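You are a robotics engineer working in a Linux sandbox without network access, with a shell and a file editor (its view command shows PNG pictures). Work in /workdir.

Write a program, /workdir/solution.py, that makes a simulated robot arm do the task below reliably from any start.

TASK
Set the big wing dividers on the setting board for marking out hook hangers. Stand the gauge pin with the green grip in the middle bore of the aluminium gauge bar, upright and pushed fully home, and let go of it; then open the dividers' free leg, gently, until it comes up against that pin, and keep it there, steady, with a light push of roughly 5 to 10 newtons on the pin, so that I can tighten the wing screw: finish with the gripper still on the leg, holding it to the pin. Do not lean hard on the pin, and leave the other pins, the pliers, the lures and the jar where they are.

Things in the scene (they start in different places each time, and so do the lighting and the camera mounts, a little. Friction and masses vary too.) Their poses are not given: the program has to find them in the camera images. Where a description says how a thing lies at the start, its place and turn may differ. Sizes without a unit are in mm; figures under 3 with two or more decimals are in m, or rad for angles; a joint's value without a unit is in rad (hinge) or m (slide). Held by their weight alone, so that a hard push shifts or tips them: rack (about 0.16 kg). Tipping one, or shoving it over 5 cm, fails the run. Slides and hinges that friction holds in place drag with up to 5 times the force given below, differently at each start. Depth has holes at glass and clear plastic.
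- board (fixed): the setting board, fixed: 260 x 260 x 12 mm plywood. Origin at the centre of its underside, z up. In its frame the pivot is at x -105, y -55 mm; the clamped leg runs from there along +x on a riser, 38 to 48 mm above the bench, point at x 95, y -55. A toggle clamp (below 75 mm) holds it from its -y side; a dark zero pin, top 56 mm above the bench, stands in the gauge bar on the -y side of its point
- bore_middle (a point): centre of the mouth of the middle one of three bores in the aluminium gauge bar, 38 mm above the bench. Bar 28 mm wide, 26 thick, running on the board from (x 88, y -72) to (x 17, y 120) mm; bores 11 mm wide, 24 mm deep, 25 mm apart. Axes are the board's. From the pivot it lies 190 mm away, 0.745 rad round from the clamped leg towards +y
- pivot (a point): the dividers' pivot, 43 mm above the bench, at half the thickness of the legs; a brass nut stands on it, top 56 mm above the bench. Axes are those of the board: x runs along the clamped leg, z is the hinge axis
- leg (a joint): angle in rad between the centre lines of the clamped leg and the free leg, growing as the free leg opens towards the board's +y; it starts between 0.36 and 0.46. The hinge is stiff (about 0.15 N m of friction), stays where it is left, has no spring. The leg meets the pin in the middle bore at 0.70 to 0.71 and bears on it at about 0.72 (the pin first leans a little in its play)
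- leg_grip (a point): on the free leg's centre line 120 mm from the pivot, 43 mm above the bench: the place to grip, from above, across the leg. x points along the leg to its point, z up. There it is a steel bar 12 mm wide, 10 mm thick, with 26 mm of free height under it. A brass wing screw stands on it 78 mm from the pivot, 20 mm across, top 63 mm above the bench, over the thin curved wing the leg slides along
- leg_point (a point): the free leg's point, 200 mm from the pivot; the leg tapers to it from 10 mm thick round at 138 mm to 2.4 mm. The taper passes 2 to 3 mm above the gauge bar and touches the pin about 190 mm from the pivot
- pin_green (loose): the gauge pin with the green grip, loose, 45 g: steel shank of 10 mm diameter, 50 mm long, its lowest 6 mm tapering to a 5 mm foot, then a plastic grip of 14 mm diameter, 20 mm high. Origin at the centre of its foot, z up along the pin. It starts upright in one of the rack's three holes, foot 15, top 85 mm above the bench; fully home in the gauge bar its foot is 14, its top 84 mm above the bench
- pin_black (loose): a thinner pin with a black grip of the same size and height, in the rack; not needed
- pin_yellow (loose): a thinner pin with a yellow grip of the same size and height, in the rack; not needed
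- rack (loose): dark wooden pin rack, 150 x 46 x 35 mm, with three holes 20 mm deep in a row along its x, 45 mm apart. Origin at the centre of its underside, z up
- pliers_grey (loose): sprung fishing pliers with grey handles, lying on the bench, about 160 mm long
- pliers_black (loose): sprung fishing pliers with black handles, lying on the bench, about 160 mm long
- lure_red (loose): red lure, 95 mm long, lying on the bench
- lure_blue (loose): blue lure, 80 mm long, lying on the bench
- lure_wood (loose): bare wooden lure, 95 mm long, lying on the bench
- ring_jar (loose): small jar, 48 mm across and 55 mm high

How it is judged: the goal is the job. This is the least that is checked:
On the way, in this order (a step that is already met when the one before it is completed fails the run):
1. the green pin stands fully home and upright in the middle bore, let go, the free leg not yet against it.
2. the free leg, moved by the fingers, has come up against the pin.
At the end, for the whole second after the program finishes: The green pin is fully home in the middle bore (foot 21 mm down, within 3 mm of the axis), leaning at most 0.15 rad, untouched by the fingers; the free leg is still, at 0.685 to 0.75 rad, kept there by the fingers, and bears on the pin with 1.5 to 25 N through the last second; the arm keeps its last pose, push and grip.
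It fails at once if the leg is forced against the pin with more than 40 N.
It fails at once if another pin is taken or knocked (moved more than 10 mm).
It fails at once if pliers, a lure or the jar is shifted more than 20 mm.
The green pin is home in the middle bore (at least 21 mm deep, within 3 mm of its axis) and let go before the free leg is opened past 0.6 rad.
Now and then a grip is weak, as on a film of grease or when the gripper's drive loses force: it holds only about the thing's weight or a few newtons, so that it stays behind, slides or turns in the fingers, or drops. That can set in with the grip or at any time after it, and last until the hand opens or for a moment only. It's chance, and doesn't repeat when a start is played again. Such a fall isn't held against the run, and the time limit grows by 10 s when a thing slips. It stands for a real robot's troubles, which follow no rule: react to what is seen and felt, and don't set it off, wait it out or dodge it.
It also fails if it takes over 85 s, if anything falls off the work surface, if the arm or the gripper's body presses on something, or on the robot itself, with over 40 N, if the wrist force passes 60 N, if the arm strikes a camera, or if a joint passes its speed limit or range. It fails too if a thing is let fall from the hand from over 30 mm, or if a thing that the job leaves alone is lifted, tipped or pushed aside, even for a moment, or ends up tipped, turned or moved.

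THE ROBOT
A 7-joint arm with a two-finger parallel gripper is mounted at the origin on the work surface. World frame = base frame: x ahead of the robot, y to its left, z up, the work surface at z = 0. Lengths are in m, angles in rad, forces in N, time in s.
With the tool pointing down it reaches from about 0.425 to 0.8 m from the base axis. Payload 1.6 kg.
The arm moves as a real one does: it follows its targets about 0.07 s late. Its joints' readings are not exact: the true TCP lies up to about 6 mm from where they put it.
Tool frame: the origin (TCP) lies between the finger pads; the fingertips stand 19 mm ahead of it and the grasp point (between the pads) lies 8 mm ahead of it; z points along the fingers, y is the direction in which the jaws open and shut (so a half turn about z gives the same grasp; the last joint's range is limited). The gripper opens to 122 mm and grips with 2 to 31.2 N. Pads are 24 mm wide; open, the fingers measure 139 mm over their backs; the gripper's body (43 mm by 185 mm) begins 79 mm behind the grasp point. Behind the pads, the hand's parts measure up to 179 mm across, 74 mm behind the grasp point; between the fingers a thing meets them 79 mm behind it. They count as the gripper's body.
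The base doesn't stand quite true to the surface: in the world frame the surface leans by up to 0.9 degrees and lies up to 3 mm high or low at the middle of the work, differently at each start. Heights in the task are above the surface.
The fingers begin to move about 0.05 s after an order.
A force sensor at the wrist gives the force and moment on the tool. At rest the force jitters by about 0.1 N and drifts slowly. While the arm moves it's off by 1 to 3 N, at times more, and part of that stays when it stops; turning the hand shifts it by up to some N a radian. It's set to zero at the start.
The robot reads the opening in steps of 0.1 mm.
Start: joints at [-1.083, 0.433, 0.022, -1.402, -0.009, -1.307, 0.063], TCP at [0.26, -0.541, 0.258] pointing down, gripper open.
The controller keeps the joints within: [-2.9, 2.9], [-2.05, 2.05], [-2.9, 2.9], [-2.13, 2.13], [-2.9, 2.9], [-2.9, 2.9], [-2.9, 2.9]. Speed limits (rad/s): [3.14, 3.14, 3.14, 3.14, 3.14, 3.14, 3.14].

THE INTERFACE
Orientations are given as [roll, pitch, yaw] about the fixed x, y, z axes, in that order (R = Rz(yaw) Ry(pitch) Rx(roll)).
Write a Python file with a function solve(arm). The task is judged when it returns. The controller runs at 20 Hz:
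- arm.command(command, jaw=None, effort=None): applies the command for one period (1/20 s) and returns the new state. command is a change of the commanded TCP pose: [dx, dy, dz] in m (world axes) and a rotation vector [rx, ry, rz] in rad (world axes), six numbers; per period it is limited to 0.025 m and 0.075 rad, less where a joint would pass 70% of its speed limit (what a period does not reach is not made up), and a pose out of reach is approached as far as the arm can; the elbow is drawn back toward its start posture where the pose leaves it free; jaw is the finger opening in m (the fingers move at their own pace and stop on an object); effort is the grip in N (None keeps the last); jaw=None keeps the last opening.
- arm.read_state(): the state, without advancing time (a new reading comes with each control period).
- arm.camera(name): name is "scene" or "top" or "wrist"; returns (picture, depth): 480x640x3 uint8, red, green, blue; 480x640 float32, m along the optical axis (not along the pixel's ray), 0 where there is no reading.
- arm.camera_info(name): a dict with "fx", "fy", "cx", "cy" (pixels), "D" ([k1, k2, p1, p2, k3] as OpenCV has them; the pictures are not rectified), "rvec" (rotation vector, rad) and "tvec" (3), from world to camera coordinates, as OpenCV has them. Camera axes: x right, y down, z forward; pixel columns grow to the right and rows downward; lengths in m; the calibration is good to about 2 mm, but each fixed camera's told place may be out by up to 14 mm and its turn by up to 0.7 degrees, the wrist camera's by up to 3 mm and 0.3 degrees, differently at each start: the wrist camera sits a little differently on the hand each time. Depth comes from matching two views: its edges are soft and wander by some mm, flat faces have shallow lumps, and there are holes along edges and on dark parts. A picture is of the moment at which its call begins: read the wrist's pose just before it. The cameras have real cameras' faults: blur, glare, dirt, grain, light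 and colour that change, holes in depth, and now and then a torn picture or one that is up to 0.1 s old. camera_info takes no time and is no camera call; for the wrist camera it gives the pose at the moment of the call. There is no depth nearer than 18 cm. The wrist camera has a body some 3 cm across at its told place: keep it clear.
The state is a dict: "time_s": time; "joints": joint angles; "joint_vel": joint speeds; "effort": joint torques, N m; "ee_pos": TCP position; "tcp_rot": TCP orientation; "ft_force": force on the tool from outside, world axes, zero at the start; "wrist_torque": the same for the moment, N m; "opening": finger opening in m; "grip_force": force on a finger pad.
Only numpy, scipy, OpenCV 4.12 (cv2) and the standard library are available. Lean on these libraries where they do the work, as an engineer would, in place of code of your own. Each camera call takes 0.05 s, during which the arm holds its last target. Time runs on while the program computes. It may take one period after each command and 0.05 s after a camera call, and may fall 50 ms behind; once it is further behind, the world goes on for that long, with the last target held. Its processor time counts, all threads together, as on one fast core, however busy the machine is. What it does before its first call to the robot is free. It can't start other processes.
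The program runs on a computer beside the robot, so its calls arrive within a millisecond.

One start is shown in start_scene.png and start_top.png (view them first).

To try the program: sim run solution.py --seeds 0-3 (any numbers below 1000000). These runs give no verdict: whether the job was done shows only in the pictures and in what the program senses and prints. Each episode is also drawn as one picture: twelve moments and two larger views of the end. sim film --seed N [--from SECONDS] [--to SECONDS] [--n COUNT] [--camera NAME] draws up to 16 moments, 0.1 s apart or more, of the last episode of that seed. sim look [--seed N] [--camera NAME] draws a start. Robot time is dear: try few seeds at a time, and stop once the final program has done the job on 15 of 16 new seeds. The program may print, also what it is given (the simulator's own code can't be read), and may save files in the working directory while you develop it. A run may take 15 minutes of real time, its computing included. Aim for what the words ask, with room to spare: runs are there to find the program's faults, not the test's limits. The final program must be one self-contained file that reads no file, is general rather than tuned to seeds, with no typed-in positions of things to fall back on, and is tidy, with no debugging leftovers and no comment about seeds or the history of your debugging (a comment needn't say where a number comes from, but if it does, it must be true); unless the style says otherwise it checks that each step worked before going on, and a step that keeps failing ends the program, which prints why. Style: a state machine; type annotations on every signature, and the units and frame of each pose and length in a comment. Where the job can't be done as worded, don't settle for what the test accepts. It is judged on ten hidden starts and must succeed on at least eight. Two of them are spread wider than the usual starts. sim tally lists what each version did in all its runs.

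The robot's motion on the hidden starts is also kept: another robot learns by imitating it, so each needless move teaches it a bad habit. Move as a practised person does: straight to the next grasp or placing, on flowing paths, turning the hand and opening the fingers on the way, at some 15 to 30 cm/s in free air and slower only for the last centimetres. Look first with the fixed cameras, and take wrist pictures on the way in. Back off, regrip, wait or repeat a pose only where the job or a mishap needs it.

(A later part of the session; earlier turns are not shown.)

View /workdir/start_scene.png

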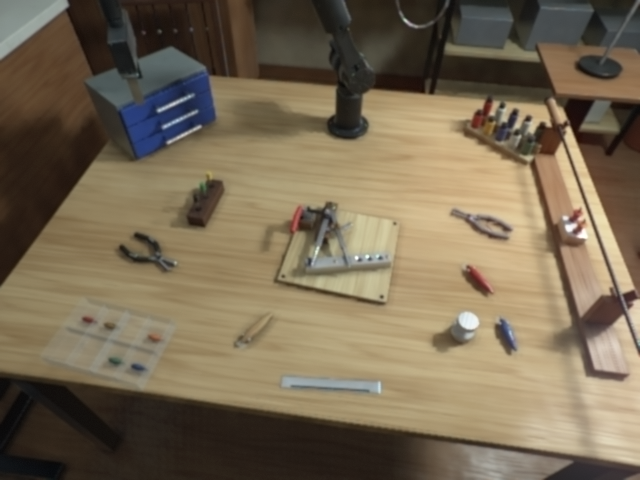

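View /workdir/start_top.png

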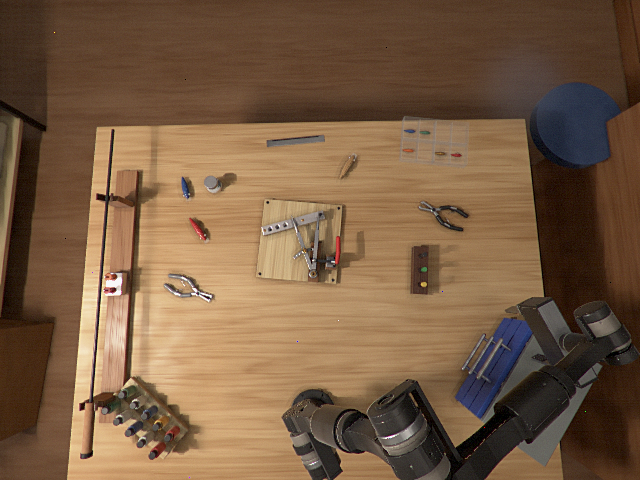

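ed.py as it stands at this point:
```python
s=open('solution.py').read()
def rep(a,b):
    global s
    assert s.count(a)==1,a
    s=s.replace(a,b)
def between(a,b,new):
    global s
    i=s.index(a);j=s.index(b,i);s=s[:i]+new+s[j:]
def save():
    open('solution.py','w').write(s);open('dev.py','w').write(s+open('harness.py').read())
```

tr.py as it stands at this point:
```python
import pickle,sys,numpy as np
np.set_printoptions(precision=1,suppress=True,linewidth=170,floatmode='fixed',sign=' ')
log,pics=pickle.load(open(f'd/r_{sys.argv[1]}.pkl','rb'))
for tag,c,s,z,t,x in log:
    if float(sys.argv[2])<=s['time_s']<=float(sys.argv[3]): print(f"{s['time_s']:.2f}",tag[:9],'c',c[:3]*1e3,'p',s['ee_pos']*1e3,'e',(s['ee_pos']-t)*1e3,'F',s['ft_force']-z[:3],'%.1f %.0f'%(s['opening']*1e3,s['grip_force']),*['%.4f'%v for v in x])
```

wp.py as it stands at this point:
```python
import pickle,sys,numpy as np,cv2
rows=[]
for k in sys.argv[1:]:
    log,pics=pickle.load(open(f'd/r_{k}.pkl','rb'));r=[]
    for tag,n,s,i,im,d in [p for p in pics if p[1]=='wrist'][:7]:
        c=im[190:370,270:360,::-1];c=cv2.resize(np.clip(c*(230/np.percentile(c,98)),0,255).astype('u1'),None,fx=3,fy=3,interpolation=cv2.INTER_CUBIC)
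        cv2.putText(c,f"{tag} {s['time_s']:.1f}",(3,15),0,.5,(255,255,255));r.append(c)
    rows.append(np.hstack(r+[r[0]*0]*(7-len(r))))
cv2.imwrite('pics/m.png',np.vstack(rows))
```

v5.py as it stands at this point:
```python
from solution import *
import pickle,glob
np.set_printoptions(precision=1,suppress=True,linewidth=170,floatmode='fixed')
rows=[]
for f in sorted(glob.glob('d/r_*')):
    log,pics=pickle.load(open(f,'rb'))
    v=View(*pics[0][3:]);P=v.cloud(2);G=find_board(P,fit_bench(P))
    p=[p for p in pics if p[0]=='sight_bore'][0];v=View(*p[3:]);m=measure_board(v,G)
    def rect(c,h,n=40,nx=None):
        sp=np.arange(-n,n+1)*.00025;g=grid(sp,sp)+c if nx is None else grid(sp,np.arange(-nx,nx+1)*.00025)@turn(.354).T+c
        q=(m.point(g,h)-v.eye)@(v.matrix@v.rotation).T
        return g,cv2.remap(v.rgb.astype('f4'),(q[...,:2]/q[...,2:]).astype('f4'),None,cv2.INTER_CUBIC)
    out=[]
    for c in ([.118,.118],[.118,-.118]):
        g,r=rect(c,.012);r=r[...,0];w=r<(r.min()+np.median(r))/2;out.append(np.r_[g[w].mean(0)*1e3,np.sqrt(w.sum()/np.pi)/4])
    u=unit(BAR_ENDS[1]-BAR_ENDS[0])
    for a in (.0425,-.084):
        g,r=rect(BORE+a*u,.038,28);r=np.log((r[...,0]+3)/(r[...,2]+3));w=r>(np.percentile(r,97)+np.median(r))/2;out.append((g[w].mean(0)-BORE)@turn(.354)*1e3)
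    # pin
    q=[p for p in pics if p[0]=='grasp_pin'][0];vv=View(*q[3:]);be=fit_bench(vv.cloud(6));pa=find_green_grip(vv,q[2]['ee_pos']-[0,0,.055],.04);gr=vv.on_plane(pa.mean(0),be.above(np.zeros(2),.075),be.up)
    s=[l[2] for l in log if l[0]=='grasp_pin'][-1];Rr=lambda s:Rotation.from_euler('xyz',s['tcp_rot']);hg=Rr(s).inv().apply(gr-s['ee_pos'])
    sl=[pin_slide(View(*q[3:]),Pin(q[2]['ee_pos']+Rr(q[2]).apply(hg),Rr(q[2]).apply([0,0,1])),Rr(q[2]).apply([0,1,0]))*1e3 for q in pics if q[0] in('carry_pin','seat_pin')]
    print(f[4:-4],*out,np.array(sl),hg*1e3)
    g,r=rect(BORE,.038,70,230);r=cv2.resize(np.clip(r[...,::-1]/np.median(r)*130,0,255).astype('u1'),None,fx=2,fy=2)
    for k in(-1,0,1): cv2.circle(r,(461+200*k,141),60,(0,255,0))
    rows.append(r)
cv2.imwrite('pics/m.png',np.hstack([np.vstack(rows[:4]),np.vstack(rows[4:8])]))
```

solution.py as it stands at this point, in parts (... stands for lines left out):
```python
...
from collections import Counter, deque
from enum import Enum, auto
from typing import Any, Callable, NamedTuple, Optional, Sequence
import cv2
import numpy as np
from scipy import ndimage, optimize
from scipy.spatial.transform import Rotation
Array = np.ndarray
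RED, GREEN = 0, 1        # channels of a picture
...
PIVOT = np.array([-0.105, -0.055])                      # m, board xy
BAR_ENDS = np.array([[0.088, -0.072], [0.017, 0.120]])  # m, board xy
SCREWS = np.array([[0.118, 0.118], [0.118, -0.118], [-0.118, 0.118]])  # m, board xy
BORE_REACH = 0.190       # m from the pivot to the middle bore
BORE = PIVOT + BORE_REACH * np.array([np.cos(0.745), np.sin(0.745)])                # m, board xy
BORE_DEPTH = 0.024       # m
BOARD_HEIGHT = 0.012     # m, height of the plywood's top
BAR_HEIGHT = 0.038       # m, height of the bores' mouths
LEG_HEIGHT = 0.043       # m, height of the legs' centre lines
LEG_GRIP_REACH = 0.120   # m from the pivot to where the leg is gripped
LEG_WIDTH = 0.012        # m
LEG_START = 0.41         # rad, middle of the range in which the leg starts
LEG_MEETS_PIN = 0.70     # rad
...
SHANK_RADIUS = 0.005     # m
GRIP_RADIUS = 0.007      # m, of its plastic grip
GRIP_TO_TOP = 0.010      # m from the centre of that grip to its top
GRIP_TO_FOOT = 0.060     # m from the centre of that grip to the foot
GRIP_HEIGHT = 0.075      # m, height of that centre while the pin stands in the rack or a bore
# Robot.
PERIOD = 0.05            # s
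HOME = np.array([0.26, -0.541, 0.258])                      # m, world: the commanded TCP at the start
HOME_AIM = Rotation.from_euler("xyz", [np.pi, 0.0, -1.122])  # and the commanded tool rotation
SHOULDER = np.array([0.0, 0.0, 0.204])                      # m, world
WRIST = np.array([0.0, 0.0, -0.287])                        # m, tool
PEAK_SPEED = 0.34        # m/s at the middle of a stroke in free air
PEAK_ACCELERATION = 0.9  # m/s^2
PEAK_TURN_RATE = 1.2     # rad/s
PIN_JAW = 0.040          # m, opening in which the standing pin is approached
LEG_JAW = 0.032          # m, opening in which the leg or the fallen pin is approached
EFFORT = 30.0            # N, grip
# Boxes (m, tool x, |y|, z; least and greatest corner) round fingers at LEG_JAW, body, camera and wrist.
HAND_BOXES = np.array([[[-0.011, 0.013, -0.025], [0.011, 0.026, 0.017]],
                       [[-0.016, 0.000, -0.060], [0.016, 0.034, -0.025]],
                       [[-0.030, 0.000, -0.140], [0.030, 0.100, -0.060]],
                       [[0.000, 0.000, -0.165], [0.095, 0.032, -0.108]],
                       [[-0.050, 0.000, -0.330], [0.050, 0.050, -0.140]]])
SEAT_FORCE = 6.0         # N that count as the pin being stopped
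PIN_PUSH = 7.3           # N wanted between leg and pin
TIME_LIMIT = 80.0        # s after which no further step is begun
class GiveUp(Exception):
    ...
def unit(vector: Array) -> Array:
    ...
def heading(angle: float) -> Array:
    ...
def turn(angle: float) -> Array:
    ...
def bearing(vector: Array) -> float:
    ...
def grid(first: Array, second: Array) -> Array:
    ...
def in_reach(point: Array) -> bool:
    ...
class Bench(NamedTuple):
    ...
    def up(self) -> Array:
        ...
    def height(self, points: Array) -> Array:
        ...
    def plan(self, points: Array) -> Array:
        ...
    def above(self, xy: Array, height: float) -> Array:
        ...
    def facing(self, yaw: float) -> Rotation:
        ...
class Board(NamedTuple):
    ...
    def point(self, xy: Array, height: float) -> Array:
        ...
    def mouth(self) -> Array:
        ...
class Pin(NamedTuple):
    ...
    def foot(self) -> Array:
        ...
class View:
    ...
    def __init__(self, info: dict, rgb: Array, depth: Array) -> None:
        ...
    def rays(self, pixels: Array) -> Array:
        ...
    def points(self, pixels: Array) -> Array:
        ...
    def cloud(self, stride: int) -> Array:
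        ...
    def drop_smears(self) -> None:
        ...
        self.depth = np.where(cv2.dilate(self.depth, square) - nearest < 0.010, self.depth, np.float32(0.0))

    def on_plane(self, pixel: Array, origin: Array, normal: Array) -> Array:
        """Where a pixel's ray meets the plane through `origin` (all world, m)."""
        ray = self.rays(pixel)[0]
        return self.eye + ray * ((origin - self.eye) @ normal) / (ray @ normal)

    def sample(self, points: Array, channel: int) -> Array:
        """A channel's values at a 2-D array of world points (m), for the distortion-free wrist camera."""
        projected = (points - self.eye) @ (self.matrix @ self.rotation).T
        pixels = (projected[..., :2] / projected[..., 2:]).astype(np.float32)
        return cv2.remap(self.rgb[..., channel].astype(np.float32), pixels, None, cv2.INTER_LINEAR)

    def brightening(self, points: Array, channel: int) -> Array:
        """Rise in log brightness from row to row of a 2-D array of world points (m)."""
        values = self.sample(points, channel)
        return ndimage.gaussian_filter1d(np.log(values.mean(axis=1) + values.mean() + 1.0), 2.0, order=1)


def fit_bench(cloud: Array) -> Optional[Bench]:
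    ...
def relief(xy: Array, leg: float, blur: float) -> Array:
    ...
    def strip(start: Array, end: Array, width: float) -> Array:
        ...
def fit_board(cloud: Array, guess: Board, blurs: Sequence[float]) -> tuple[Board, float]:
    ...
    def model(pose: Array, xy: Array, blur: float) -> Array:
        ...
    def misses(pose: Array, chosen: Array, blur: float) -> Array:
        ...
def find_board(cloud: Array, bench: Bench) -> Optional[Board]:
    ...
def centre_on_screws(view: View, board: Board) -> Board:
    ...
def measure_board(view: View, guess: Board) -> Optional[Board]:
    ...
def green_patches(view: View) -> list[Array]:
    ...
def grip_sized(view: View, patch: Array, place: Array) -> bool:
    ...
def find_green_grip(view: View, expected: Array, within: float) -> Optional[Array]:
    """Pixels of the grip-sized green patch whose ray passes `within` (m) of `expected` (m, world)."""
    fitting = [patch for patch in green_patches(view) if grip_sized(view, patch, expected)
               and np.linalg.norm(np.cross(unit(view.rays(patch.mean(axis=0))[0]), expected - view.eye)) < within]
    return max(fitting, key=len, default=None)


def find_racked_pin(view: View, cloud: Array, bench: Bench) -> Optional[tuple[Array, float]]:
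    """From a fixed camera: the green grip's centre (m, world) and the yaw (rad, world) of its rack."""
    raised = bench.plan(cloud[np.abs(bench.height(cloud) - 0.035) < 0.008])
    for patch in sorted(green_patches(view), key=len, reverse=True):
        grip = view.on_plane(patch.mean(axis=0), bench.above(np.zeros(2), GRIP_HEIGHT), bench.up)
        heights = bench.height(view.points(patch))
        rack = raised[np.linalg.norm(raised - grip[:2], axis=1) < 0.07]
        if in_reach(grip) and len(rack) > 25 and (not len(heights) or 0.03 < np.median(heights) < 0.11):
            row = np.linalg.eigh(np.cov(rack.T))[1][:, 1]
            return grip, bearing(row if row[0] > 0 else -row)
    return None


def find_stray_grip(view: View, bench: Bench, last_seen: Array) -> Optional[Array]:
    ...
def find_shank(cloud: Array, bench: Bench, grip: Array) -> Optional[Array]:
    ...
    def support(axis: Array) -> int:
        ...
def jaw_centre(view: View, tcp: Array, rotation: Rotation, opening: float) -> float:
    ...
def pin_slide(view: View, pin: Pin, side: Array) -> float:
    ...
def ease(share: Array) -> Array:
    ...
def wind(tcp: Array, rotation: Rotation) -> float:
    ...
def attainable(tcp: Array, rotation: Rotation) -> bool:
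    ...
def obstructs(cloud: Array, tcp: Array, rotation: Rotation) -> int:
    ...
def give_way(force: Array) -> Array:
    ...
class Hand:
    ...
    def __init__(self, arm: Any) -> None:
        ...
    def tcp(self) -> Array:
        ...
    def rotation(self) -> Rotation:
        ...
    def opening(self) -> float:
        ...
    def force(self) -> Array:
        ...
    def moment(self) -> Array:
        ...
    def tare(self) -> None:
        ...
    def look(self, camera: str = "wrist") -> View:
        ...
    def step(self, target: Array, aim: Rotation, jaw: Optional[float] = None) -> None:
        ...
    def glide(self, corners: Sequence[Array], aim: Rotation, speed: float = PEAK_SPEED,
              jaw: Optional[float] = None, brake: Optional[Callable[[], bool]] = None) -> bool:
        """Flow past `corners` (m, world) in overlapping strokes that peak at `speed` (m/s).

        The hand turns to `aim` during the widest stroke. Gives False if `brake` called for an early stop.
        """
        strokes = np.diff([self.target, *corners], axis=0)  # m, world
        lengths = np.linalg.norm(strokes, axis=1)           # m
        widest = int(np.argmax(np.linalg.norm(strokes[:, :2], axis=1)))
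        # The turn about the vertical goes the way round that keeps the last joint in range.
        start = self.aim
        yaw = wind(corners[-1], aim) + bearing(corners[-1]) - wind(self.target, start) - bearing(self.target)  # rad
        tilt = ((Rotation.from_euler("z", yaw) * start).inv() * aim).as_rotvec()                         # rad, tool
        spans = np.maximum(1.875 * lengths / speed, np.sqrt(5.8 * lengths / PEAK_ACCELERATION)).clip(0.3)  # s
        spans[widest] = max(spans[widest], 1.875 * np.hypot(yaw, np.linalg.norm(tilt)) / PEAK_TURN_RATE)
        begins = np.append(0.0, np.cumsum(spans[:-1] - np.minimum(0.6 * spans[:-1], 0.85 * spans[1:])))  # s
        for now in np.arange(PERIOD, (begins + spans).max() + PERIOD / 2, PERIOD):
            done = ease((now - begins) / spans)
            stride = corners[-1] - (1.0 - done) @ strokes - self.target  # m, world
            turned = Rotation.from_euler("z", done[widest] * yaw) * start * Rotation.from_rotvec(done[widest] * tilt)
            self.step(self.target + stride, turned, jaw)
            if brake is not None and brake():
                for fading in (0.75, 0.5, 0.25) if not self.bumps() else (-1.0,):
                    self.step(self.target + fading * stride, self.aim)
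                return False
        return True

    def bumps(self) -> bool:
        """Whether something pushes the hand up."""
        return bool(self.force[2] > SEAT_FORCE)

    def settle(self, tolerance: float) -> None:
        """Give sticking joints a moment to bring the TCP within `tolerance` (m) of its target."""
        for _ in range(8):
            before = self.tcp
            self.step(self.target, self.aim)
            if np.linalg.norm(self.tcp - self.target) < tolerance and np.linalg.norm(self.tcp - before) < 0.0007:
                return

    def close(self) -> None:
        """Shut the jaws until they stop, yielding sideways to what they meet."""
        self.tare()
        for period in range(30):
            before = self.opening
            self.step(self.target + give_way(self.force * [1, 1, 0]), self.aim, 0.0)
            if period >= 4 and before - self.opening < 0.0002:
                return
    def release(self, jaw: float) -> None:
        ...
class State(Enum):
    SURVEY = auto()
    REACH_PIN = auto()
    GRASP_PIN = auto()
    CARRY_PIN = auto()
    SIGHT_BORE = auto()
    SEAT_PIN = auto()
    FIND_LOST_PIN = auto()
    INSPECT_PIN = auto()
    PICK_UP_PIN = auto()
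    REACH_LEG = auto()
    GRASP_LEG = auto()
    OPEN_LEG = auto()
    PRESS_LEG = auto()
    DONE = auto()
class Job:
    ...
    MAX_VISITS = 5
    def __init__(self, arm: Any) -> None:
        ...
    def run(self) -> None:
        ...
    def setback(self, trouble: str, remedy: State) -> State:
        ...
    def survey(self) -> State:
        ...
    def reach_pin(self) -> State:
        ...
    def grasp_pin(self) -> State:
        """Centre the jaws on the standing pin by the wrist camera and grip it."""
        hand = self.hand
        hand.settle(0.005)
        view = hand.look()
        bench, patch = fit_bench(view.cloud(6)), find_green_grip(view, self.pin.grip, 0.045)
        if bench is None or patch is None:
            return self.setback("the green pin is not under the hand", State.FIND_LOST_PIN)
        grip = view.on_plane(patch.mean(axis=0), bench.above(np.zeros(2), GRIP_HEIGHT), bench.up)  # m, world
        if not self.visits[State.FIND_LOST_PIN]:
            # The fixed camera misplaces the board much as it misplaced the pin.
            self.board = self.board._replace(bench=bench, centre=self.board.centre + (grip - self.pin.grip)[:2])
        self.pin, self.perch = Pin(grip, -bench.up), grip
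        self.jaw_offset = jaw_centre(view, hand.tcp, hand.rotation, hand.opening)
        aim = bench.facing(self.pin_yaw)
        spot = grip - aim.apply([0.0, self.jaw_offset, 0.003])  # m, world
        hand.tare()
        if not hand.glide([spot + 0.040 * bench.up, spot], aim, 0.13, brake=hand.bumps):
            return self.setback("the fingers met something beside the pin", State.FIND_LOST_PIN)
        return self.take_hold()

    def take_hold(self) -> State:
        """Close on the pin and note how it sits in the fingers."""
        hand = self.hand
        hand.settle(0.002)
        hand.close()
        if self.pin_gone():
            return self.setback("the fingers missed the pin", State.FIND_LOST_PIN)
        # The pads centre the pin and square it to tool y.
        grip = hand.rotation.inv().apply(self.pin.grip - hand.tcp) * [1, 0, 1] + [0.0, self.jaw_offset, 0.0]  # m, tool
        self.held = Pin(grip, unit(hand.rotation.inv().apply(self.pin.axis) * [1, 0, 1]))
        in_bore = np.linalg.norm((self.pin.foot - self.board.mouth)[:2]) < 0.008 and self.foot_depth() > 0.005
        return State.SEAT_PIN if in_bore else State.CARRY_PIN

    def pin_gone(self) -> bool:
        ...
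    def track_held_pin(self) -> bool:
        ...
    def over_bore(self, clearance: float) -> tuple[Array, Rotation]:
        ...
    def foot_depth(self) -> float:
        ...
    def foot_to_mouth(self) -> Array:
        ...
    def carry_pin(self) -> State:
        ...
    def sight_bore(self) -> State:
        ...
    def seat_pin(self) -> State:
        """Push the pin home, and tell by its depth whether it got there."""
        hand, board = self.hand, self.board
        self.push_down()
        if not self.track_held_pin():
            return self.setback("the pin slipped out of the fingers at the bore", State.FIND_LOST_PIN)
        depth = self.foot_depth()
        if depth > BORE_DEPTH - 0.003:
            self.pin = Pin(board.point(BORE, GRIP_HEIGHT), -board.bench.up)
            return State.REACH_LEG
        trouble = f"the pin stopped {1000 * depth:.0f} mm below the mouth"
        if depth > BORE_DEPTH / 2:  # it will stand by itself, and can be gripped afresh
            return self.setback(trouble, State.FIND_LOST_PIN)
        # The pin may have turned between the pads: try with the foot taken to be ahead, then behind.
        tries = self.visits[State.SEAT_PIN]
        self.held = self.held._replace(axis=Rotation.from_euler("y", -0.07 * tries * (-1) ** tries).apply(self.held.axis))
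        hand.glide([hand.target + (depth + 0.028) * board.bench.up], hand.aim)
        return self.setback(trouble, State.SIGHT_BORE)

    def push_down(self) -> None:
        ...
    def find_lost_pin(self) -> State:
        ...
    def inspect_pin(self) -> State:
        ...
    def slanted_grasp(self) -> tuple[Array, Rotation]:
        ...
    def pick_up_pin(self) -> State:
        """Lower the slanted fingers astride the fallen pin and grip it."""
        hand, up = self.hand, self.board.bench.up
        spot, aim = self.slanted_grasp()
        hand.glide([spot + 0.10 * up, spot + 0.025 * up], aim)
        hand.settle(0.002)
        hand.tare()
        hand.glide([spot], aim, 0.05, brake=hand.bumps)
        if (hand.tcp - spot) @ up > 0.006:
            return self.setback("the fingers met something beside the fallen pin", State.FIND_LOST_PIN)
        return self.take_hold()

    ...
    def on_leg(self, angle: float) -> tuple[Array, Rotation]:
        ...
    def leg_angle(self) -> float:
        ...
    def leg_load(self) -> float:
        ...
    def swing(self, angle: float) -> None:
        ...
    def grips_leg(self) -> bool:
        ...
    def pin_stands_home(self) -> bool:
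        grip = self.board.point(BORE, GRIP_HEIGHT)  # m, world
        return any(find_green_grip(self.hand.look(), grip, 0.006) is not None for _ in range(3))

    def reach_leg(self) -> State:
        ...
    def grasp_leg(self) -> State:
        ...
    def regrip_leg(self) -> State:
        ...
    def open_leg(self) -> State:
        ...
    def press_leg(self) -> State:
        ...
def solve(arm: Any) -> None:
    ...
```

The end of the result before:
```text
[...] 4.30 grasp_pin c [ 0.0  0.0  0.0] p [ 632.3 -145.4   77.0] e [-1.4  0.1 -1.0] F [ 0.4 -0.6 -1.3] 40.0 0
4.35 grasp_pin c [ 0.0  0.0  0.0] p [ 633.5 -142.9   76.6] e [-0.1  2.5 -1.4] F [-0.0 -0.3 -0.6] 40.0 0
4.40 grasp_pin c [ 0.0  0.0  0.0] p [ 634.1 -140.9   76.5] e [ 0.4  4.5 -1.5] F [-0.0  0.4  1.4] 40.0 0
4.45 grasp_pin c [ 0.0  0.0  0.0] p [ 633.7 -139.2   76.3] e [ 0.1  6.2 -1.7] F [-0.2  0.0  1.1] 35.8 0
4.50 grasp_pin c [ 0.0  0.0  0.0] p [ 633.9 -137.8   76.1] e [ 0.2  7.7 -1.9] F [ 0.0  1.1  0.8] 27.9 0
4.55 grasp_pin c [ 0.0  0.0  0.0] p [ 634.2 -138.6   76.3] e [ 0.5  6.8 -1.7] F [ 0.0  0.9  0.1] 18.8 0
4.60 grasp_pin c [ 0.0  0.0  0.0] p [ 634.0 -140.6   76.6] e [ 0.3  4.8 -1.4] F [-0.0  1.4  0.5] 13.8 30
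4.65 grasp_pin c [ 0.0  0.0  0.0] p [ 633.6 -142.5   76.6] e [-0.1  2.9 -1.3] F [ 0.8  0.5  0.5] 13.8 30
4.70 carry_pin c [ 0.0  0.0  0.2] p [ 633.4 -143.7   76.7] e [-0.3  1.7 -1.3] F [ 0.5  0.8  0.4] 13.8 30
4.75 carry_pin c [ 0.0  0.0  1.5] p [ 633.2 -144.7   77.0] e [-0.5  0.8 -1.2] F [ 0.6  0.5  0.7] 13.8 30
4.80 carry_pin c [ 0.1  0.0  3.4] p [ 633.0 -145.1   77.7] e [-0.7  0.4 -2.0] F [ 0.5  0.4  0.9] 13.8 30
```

```bash
cd /workdir; cat > kin.py <<'E'
import numpy as np,pickle,sys,cv2,glob
from scipy.spatial.transform import Rotation as R
from scipy import optimize
AX=np.array([[0,0,1],[0,1,0],[0,0,1],[0,-1,0],[0,0,1],[0,-1,0],[0,0,1.]])
L=np.array([[0,.0648,.204],[0,0,.4918],[0,-.063,0],[0,0,.4052],[0,-.0346,0],[0,0,.2866],[0,0,0]])
Q0=np.array([-1.083, 0.433, 0.022, -1.402, -0.009, -1.307, 0.063])
def fk(q):
    M=np.eye(3);p=np.zeros(3);A=[];O=[]
    for i in range(7):
        M=M@cv2.Rodrigues(AX[i]*q[i])[0];A.append(M@AX[i]);O.append(p);p=p+M@L[i]
    A=np.array(A);return p,M@np.diag([-1,-1,1]),np.r_[np.cross(A,p-np.array(O)).T,A.T]
def replay(C,g):
    q=Q0.copy();p,M,_=fk(q);out=[]
    for c in C:
        p=p+c[:3];M=cv2.Rodrigues(c[3:].copy())[0]@M
        for it in range(2):
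            a,b,J=fk(q);Ji=np.linalg.pinv(J);q=q+Ji@np.r_[p-a,R.from_matrix(M@b.T).as_rotvec()]+(it==0)*g*(np.eye(7)-Ji@J)@(Q0-q)
        out.append(q)
    return np.array(out)
if __name__=='__main__':
    ims=[]
    for k in sys.argv[1:]:
        log=[l for l in pickle.load(open(f'd/r_{k}.pkl','rb'))[0] if l[2]['time_s']<12];C=[l[1] for l in log];J=np.array([l[2]['joints'] for l in log]);t=np.array([l[2]['time_s'] for l in log]);T=np.array([l[2]['effort'] for l in log])
        lag=lambda Q:np.array([np.interp(t-.07,t,x) for x in Q.T]).T
        g=optimize.minimize_scalar(lambda g:abs(lag(replay(C,g))-J).mean(),bounds=(0,.1),method='bounded',options={'xatol':1e-4}).x;Q=lag(replay(C,g));print(g,abs(Q-J).mean(0))
        for Y in ((J-Q)*8e3,np.gradient(Q,axis=0)*20*600,T*20):
            im=np.full((300,1900,3),255,'u1');cv2.line(im,(0,150),(1900,150),(0,0,0));cv2.line(im,(0,0),(1900,0),(0,0,0),3)
            for x in range(0,1900,158): cv2.line(im,(x,0),(x,300),(200,200,200))
            for j,c in ((0,(0,0,255)),(2,(0,160,0)),(4,(255,0,0)),(1,(0,180,220))): cv2.polylines(im,[np.c_[t*158,150-Y[:,j]].astype('i4')],0,c,2)
            ims.append(im)
    cv2.imwrite('pics/m.png',np.vstack(ims))
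E
python3 kin.py 205729 518380
```

View /workdir/pics/m.png

```text
0.0999529870830287 [0.17479755 0.01532831 0.26215632 0.04898643 0.16515651 0.01320682
 0.13552116]
0.09994925993533217 [0.14435332 0.01167402 0.21829648 0.04054372 0.1372879  0.01159797
 0.11179616]
```

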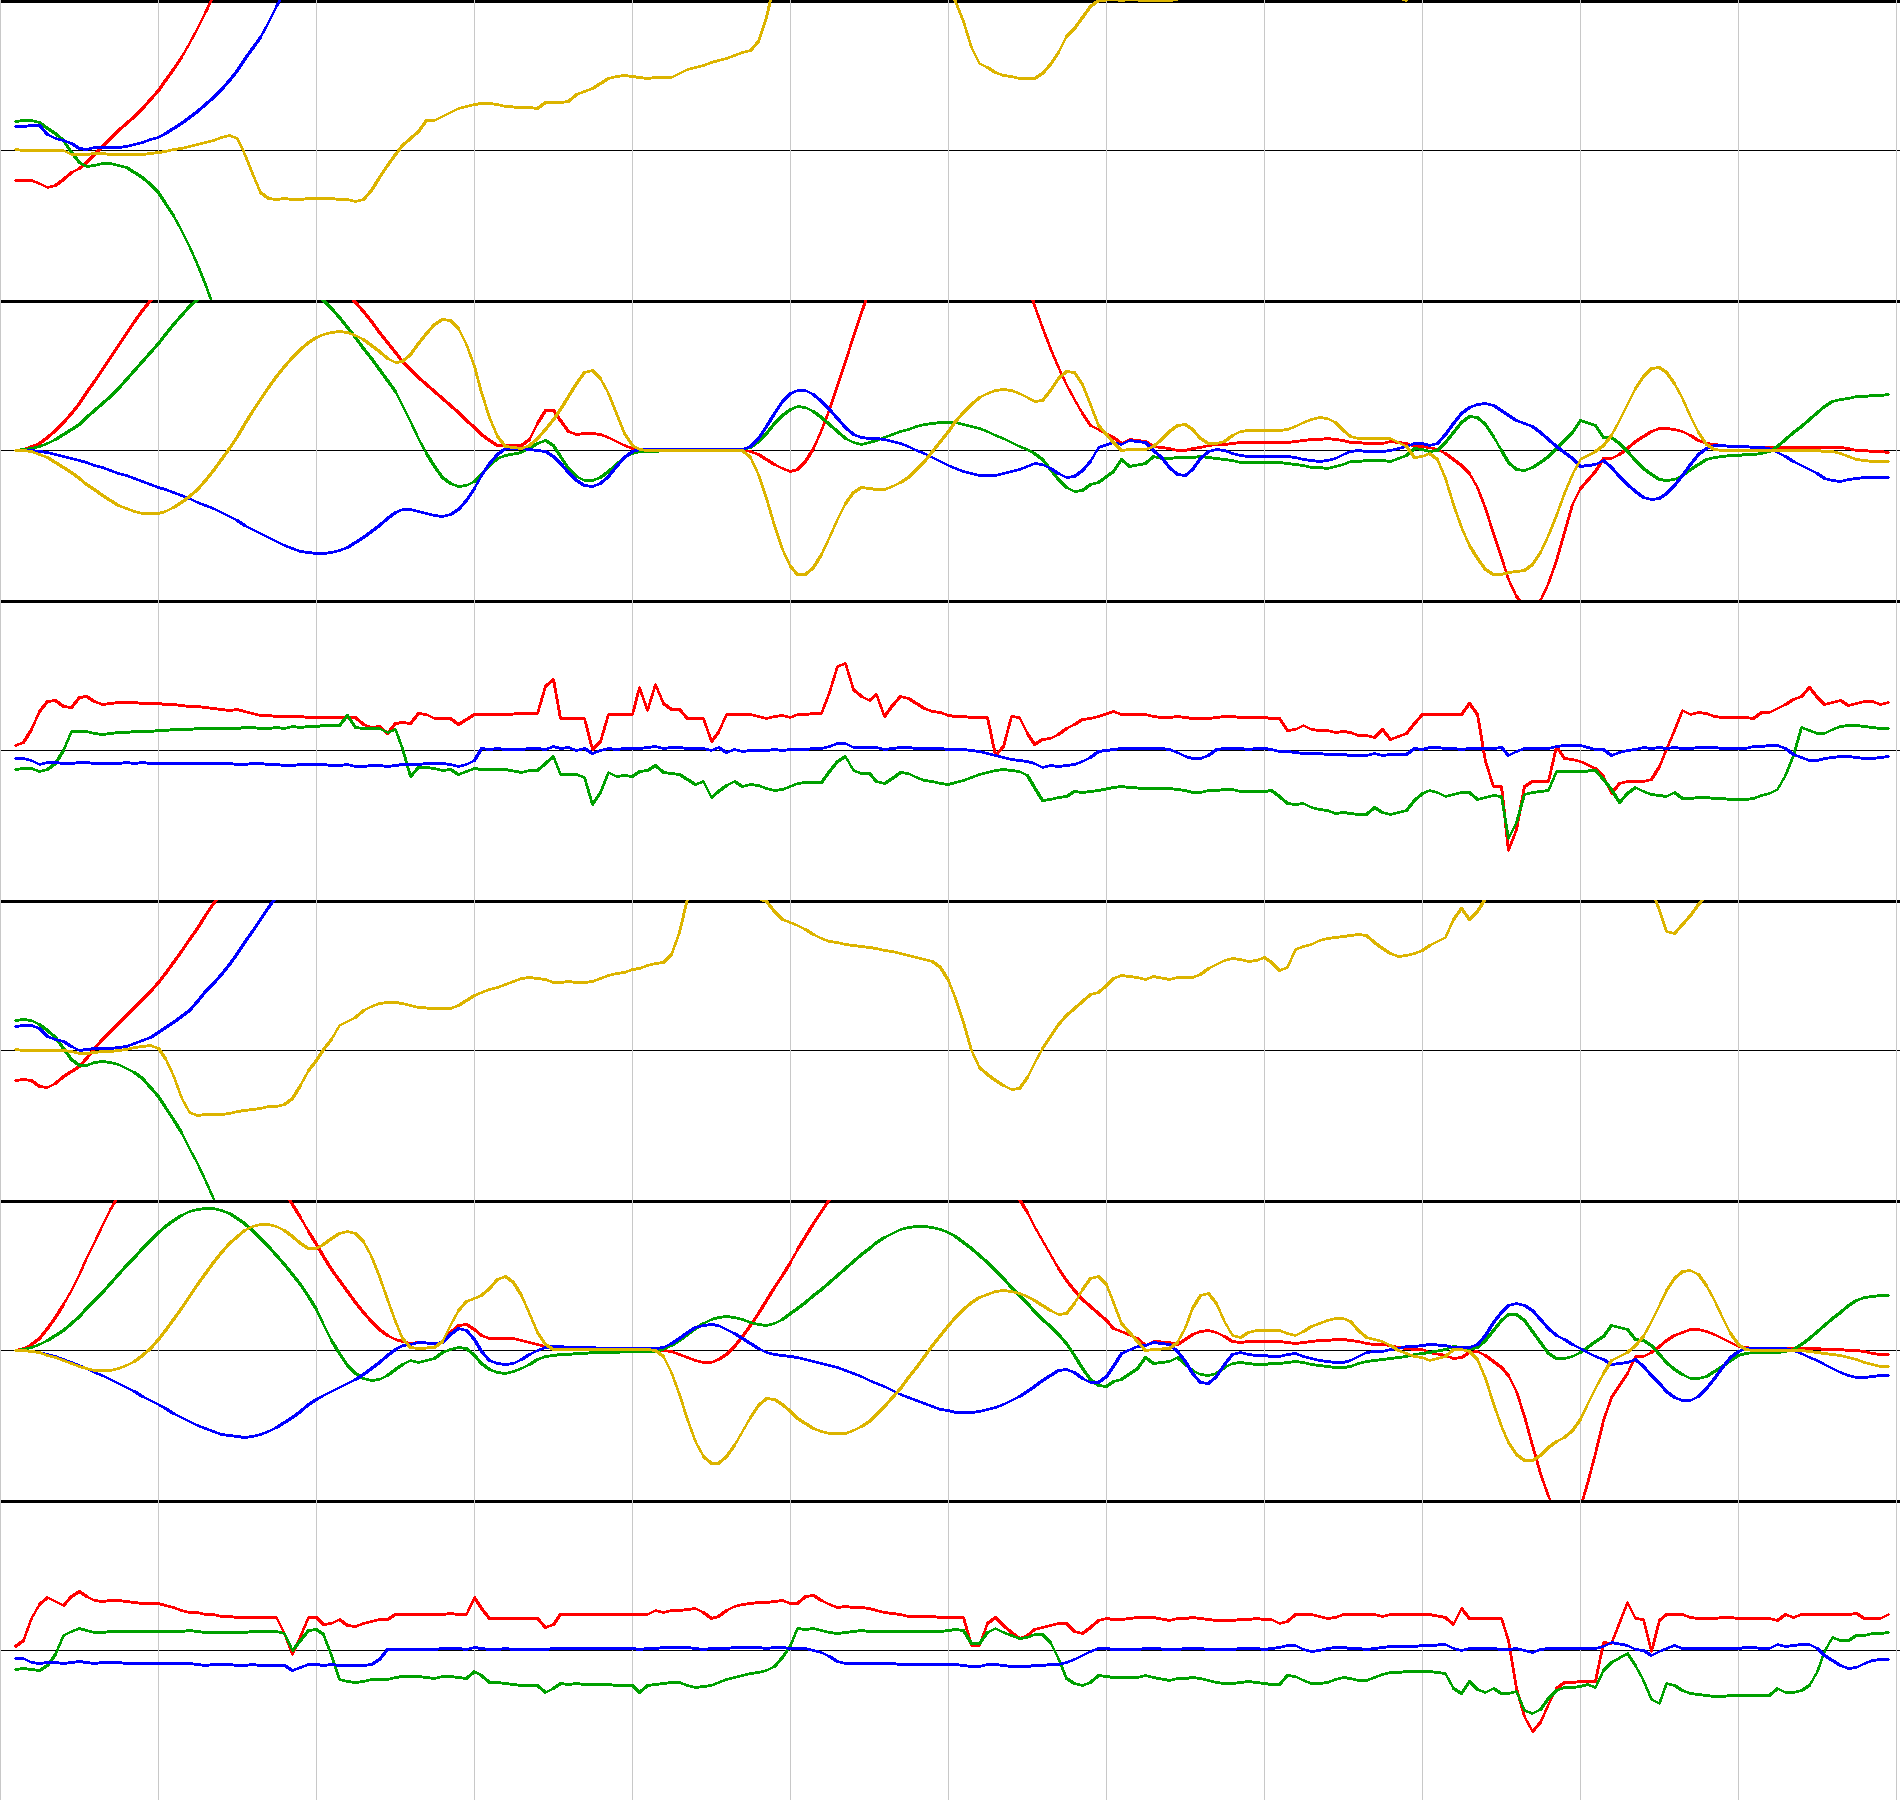

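```bash
cd /workdir; cat > v7.py <<'E'
import numpy as np,pickle,sys,cv2,glob
ims=[]
for k in sys.argv[1:]:
    log=[l for l in pickle.load(open(f'd/r_{k}.pkl','rb'))[0] if l[2]['time_s']<13];J=np.array([l[2]['joint_vel'] for l in log]);t=np.array([l[2]['time_s'] for l in log]);T=np.array([l[2]['effort'] for l in log])
    P=np.array([l[2]['ee_pos'] for l in log]);C=np.array([l[4] for l in log]);az=lambda X:.6*np.arctan2(X[:,1],X[:,0])
    e=az(P)-np.interp(t-.07,t,az(C))
    im=np.full((240,1900,3),255,'u1');cv2.line(im,(0,0),(1900,0),(0,0,0),3)
    for y in (70,120,170): cv2.line(im,(0,y),(1900,y),(170,170,170))
    for x in range(0,1900,146): cv2.line(im,(x,0),(x,300),(200,200,200))
    for y,c,w in ((e*1e4,(0,0,0),2),(J[:,0]*400,(0,0,255),1),(J[:,2]*400,(0,160,0),1),(T[:,0]*10-70,(255,0,0),1),(np.gradient(az(C))*20*600,(255,0,255),1)): cv2.polylines(im,[np.c_[t*146,120-y].astype('i4')],0,c,w)
    for i in range(1,len(log)):
        if log[i][0]!=log[i-1][0]: cv2.putText(im,log[i][0],(int(t[i]*146),15),0,.45,(0,0,0))
    ims.append(im)
cv2.imwrite('pics/m.png',np.vstack(ims))
E
python3 v7.py 205729 518380 247388 310281 332704 320143 35848 444500
```

View /workdir/pics/m.png

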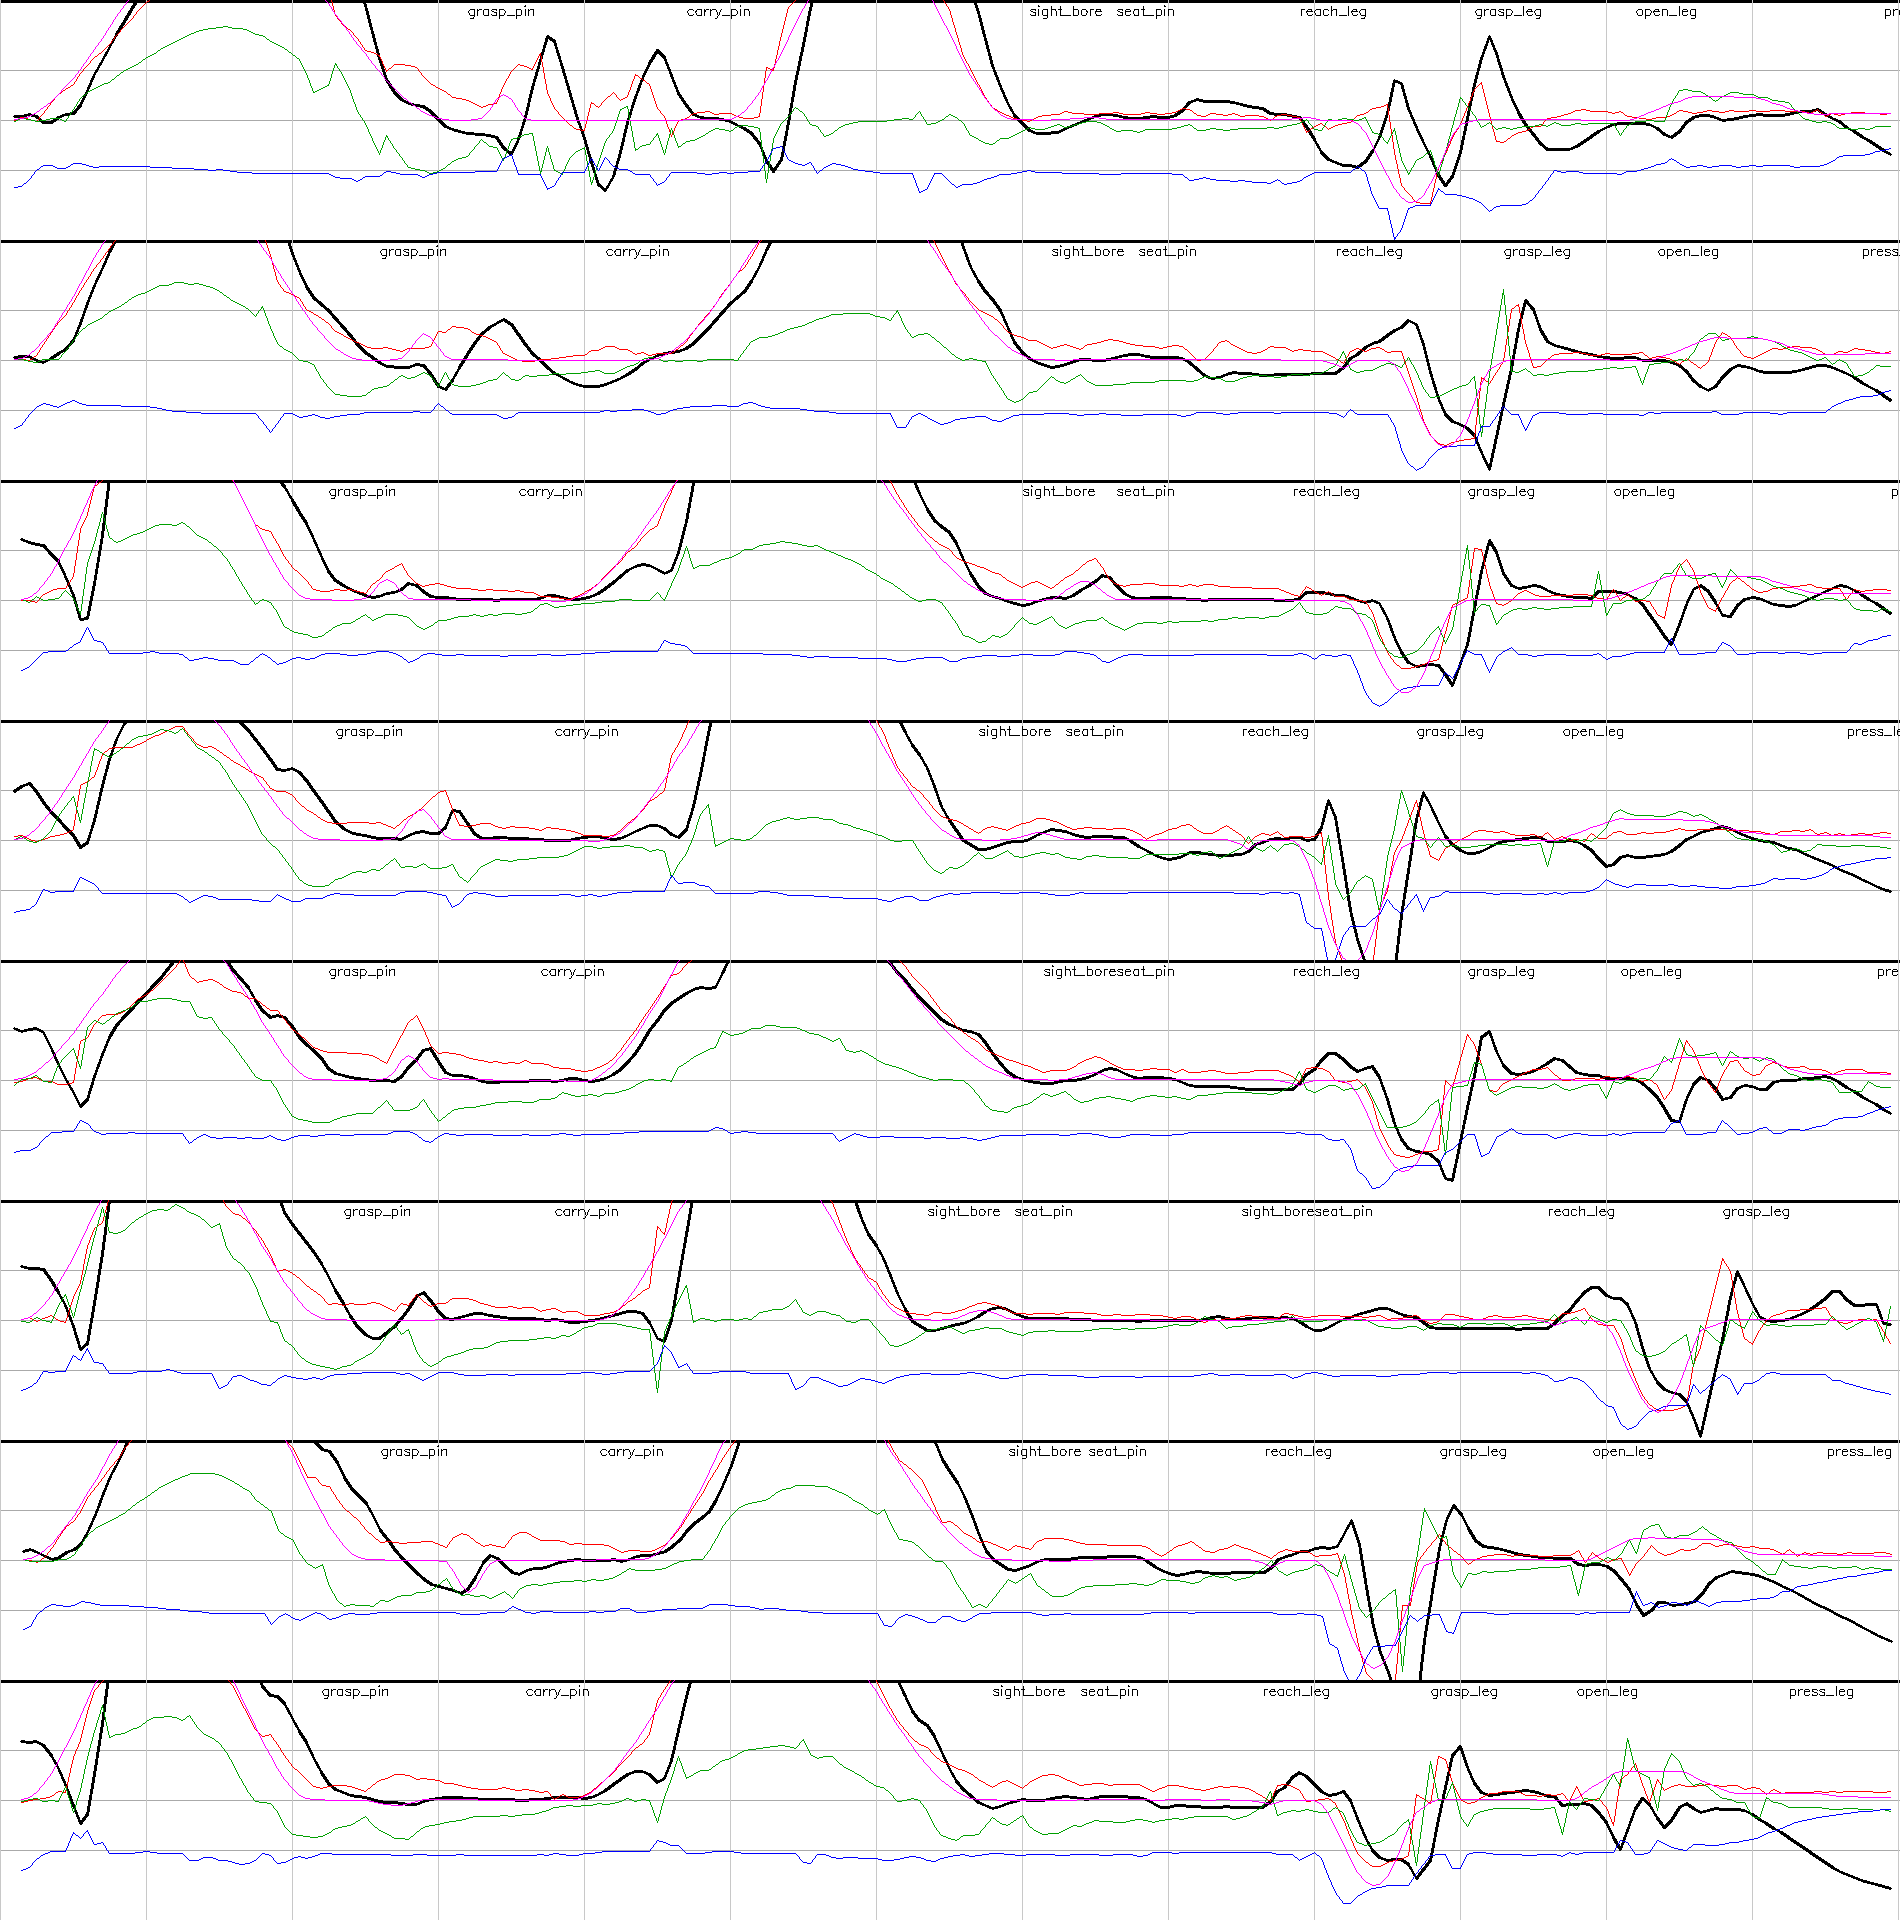

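```bash
cd /workdir; python3 - <<'E'
from ed import *
rep("PEAK_ACCELERATION = 0.9 ","PEAK_ACCELERATION = 0.9 ")
rep("PEAK_TURN_RATE = 1.2","PEAK_SWERVE = 0.16       # m/s^2 sideways near things; more sets the arm rattling in its gears' play\nPEAK_TURN_RATE = 1.2")
rep('''        spans[widest] = max(''','''        spans = np.maximum(spans, np.sqrt(5.8 * np.minimum(widths, 0.025) / PEAK_SWERVE))
        spans[widest] = max(''')
rep('''        widest = int(np.argmax(np.linalg.norm(strokes[:, :2], axis=1)))
''','''        widths = np.linalg.norm(strokes[:, :2], axis=1)     # m
        widest = int(np.argmax(widths))
''')
rep("m/s^2 sideways near things;","m/s^2 in short sideways strokes;")
between('    def settle(','    def close','''    def settle(self, tolerance: float) -> None:
        """Return once the TCP has been calm for 0.1 s, `tolerance` (m) or less from its target."""
        recent = deque([self.tcp], maxlen=3)  # m, world
        for period in range(40):
            self.step(self.target, self.aim)
            recent.append(self.tcp)
            calm = period > 0 and np.linalg.norm(np.ptp(recent, axis=0)[:2]) < 0.001
            if calm and (period > 12 or np.linalg.norm(self.tcp - self.target) < tolerance):
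                return

''')
rep('def find_racked_pin','''def place_standing_grip(view: View, patch: Array, bench: Bench) -> Array:
    """Centre (m, world) of the standing pin's grip whose outline has the same centroid as `patch`."""
    centroid, level = patch.mean(axis=0), bench.above(np.zeros(2), GRIP_HEIGHT)
    ring = bench.plan(view.on_plane(centroid, level, bench.up)) + GRIP_RADIUS * heading(np.arange(0.0, 6.28, 0.2)).T
    rims = np.vstack([bench.above(ring, GRIP_HEIGHT + end) for end in (-GRIP_TO_TOP, GRIP_TO_TOP)])  # m, world
    outline = cv2.moments(cv2.convexHull(view.pixels(rims)))
    return view.on_plane(2 * centroid - np.array([outline["m10"], outline["m01"]]) / outline["m00"], level, bench.up)


def find_racked_pin''')
between('    def sample','    def brightening','''    def pixels(self, points: Array) -> Array:
        """Pixels (column, row) of world points (m), for the distortion-free wrist camera."""
        projected = (points - self.eye) @ (self.matrix @ self.rotation).T
        return (projected[..., :2] / projected[..., 2:]).astype(np.float32)

    def sample(self, points: Array, channel: int) -> Array:
        """A channel's values at a 2-D array of world points (m)."""
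        return cv2.remap(self.rgb[..., channel].astype(np.float32), self.pixels(points), None, cv2.INTER_LINEAR)

''')
rep('''        grip = view.on_plane(patch.mean(axis=0), bench.above(np.zeros(2), GRIP_HEIGHT), bench.up)  # m, world
''','''        grip = place_standing_grip(view, patch, bench)  # m, world
''')
rep("[spot + 0.040 * bench.up, spot]","[spot + 0.030 * bench.up, spot]")
rep("hand.settle(0.002)\n        hand.close()","hand.settle(0.0025)\n        hand.close()")
rep("grip, 0.006) is not None for","grip, 0.010) is not None for")
rep("-0.07 * tries","-0.05 * tries")
rep("(depth + 0.028)","(depth + 0.016)")
save()
E
sed -i 's/gr=vv.on_plane(pa.mean(0),be.above(np.zeros(2),.075),be.up)/gr=place_standing_grip(vv,pa,be)/' v5.py; python3 v5.py; python3 tr.py 310281 6.5 6.95; python3 - <<'E'
import pickle,cv2,numpy as np
_,p=pickle.load(open('/workdir/d/r_310281.pkl','rb'))
cv2.imwrite('/workdir/pics/m.png',np.hstack([p[2][4],p[3][4],np.clip(128+2*(p[3][4].astype(int)-p[2][4]),0,255).astype('u1')])[...,::-1])
E
```

View /workdir/pics/m.png

```text
205729 [118.3 118.6   4.7] [ 117.7 -118.5    4.7] [-0.4 42.5] [ -0.5 -83.8] [4.0 1.6] [-0.2  4.9  1.7]
247388 [117.9 118.1   4.7] [ 118.1 -118.1    4.5] [-0.4 42.0] [ -0.2 -83.9] [2.4 2.4] [1.1 0.1 2.7]
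310281 [120.7 119.6   4.6] [ 120.5 -117.4    4.5] [ 2.4 42.8] [  2.2 -83.4] [2.8 2.8] [1.1 1.4 2.1]
320143 [118.2 118.6   4.9] [ 117.8 -118.6    4.8] [-0.9 43.0] [ -0.8 -83.8] [ 2.0 -0.0 -0.0] [1.5 2.5 2.1]
332704 [118.2 117.9   4.8] [ 117.9 -117.8    4.6] [-0.3 41.8] [ -0.3 -83.9] [2.4 2.4] [1.3 0.6 2.2]
35848 [118.3 119.0   4.9] [ 117.7 -119.1    5.0] [-0.6 43.7] [ -0.5 -84.0] [0.8 1.6] [ 1.2 -0.3  2.5]
444500 [118.1 118.5   4.7] [ 117.9 -118.6    4.7] [-0.7 42.8] [ -0.6 -83.9] [3.2 3.6] [1.6 1.5 2.2]
518380 [118.1 118.2   4.7] [ 118.0 -118.3    4.7] [-0.9 42.3] [ -0.8 -83.9] [7.6 7.6] [ 2.1 -1.1  1.6]
6.50 carry_pin c [ 0.1  0.3 -5.0] p [ 608.8   66.2  142.0] e [ 3.4  1.3  3.7] F [ 1.1  0.0  0.0] 13.2 30
6.55 carry_pin c [ 0.0  0.1 -2.9] p [ 607.5   65.9  135.5] e [ 2.0  0.6  2.2] F [-0.2  0.4 -1.0] 13.2 30
6.60 carry_pin c [ 0.0  0.0 -0.9] p [ 605.9   65.1  131.1] e [ 0.4 -0.2  0.8] F [ 0.4  0.1  0.5] 13.2 30
6.70 sight_bor c [ 0.0  0.0  0.0] p [ 605.3   64.3  129.0] e [-0.3 -1.0 -0.4] F [ 0.0  0.5 -0.1] 13.2 30
6.75 sight_bor c [ 0.0  0.0  0.0] p [ 606.0   64.4  129.3] e [ 0.5 -0.9 -0.2] F [ 0.6  0.4  0.4] 13.2 30
6.80 sight_bor c [ 0.0  0.0  0.0] p [ 606.4   64.6  129.1] e [ 0.8 -0.7 -0.3] F [ 0.4 -0.1 -0.2] 13.2 30
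6.90 sight_bor c [-0.1  0.0 -0.3] p [ 606.1   65.1  129.2] e [ 0.5 -0.2 -0.2] F [-0.1 -0.2 -0.1] 13.2 30
6.95 sight_bor c [-0.4  0.2 -1.6] p [ 606.0   65.2  129.0] e [ 0.5 -0.2 -0.1] F [-0.3  0.0 -0.0] 13.2 30
```

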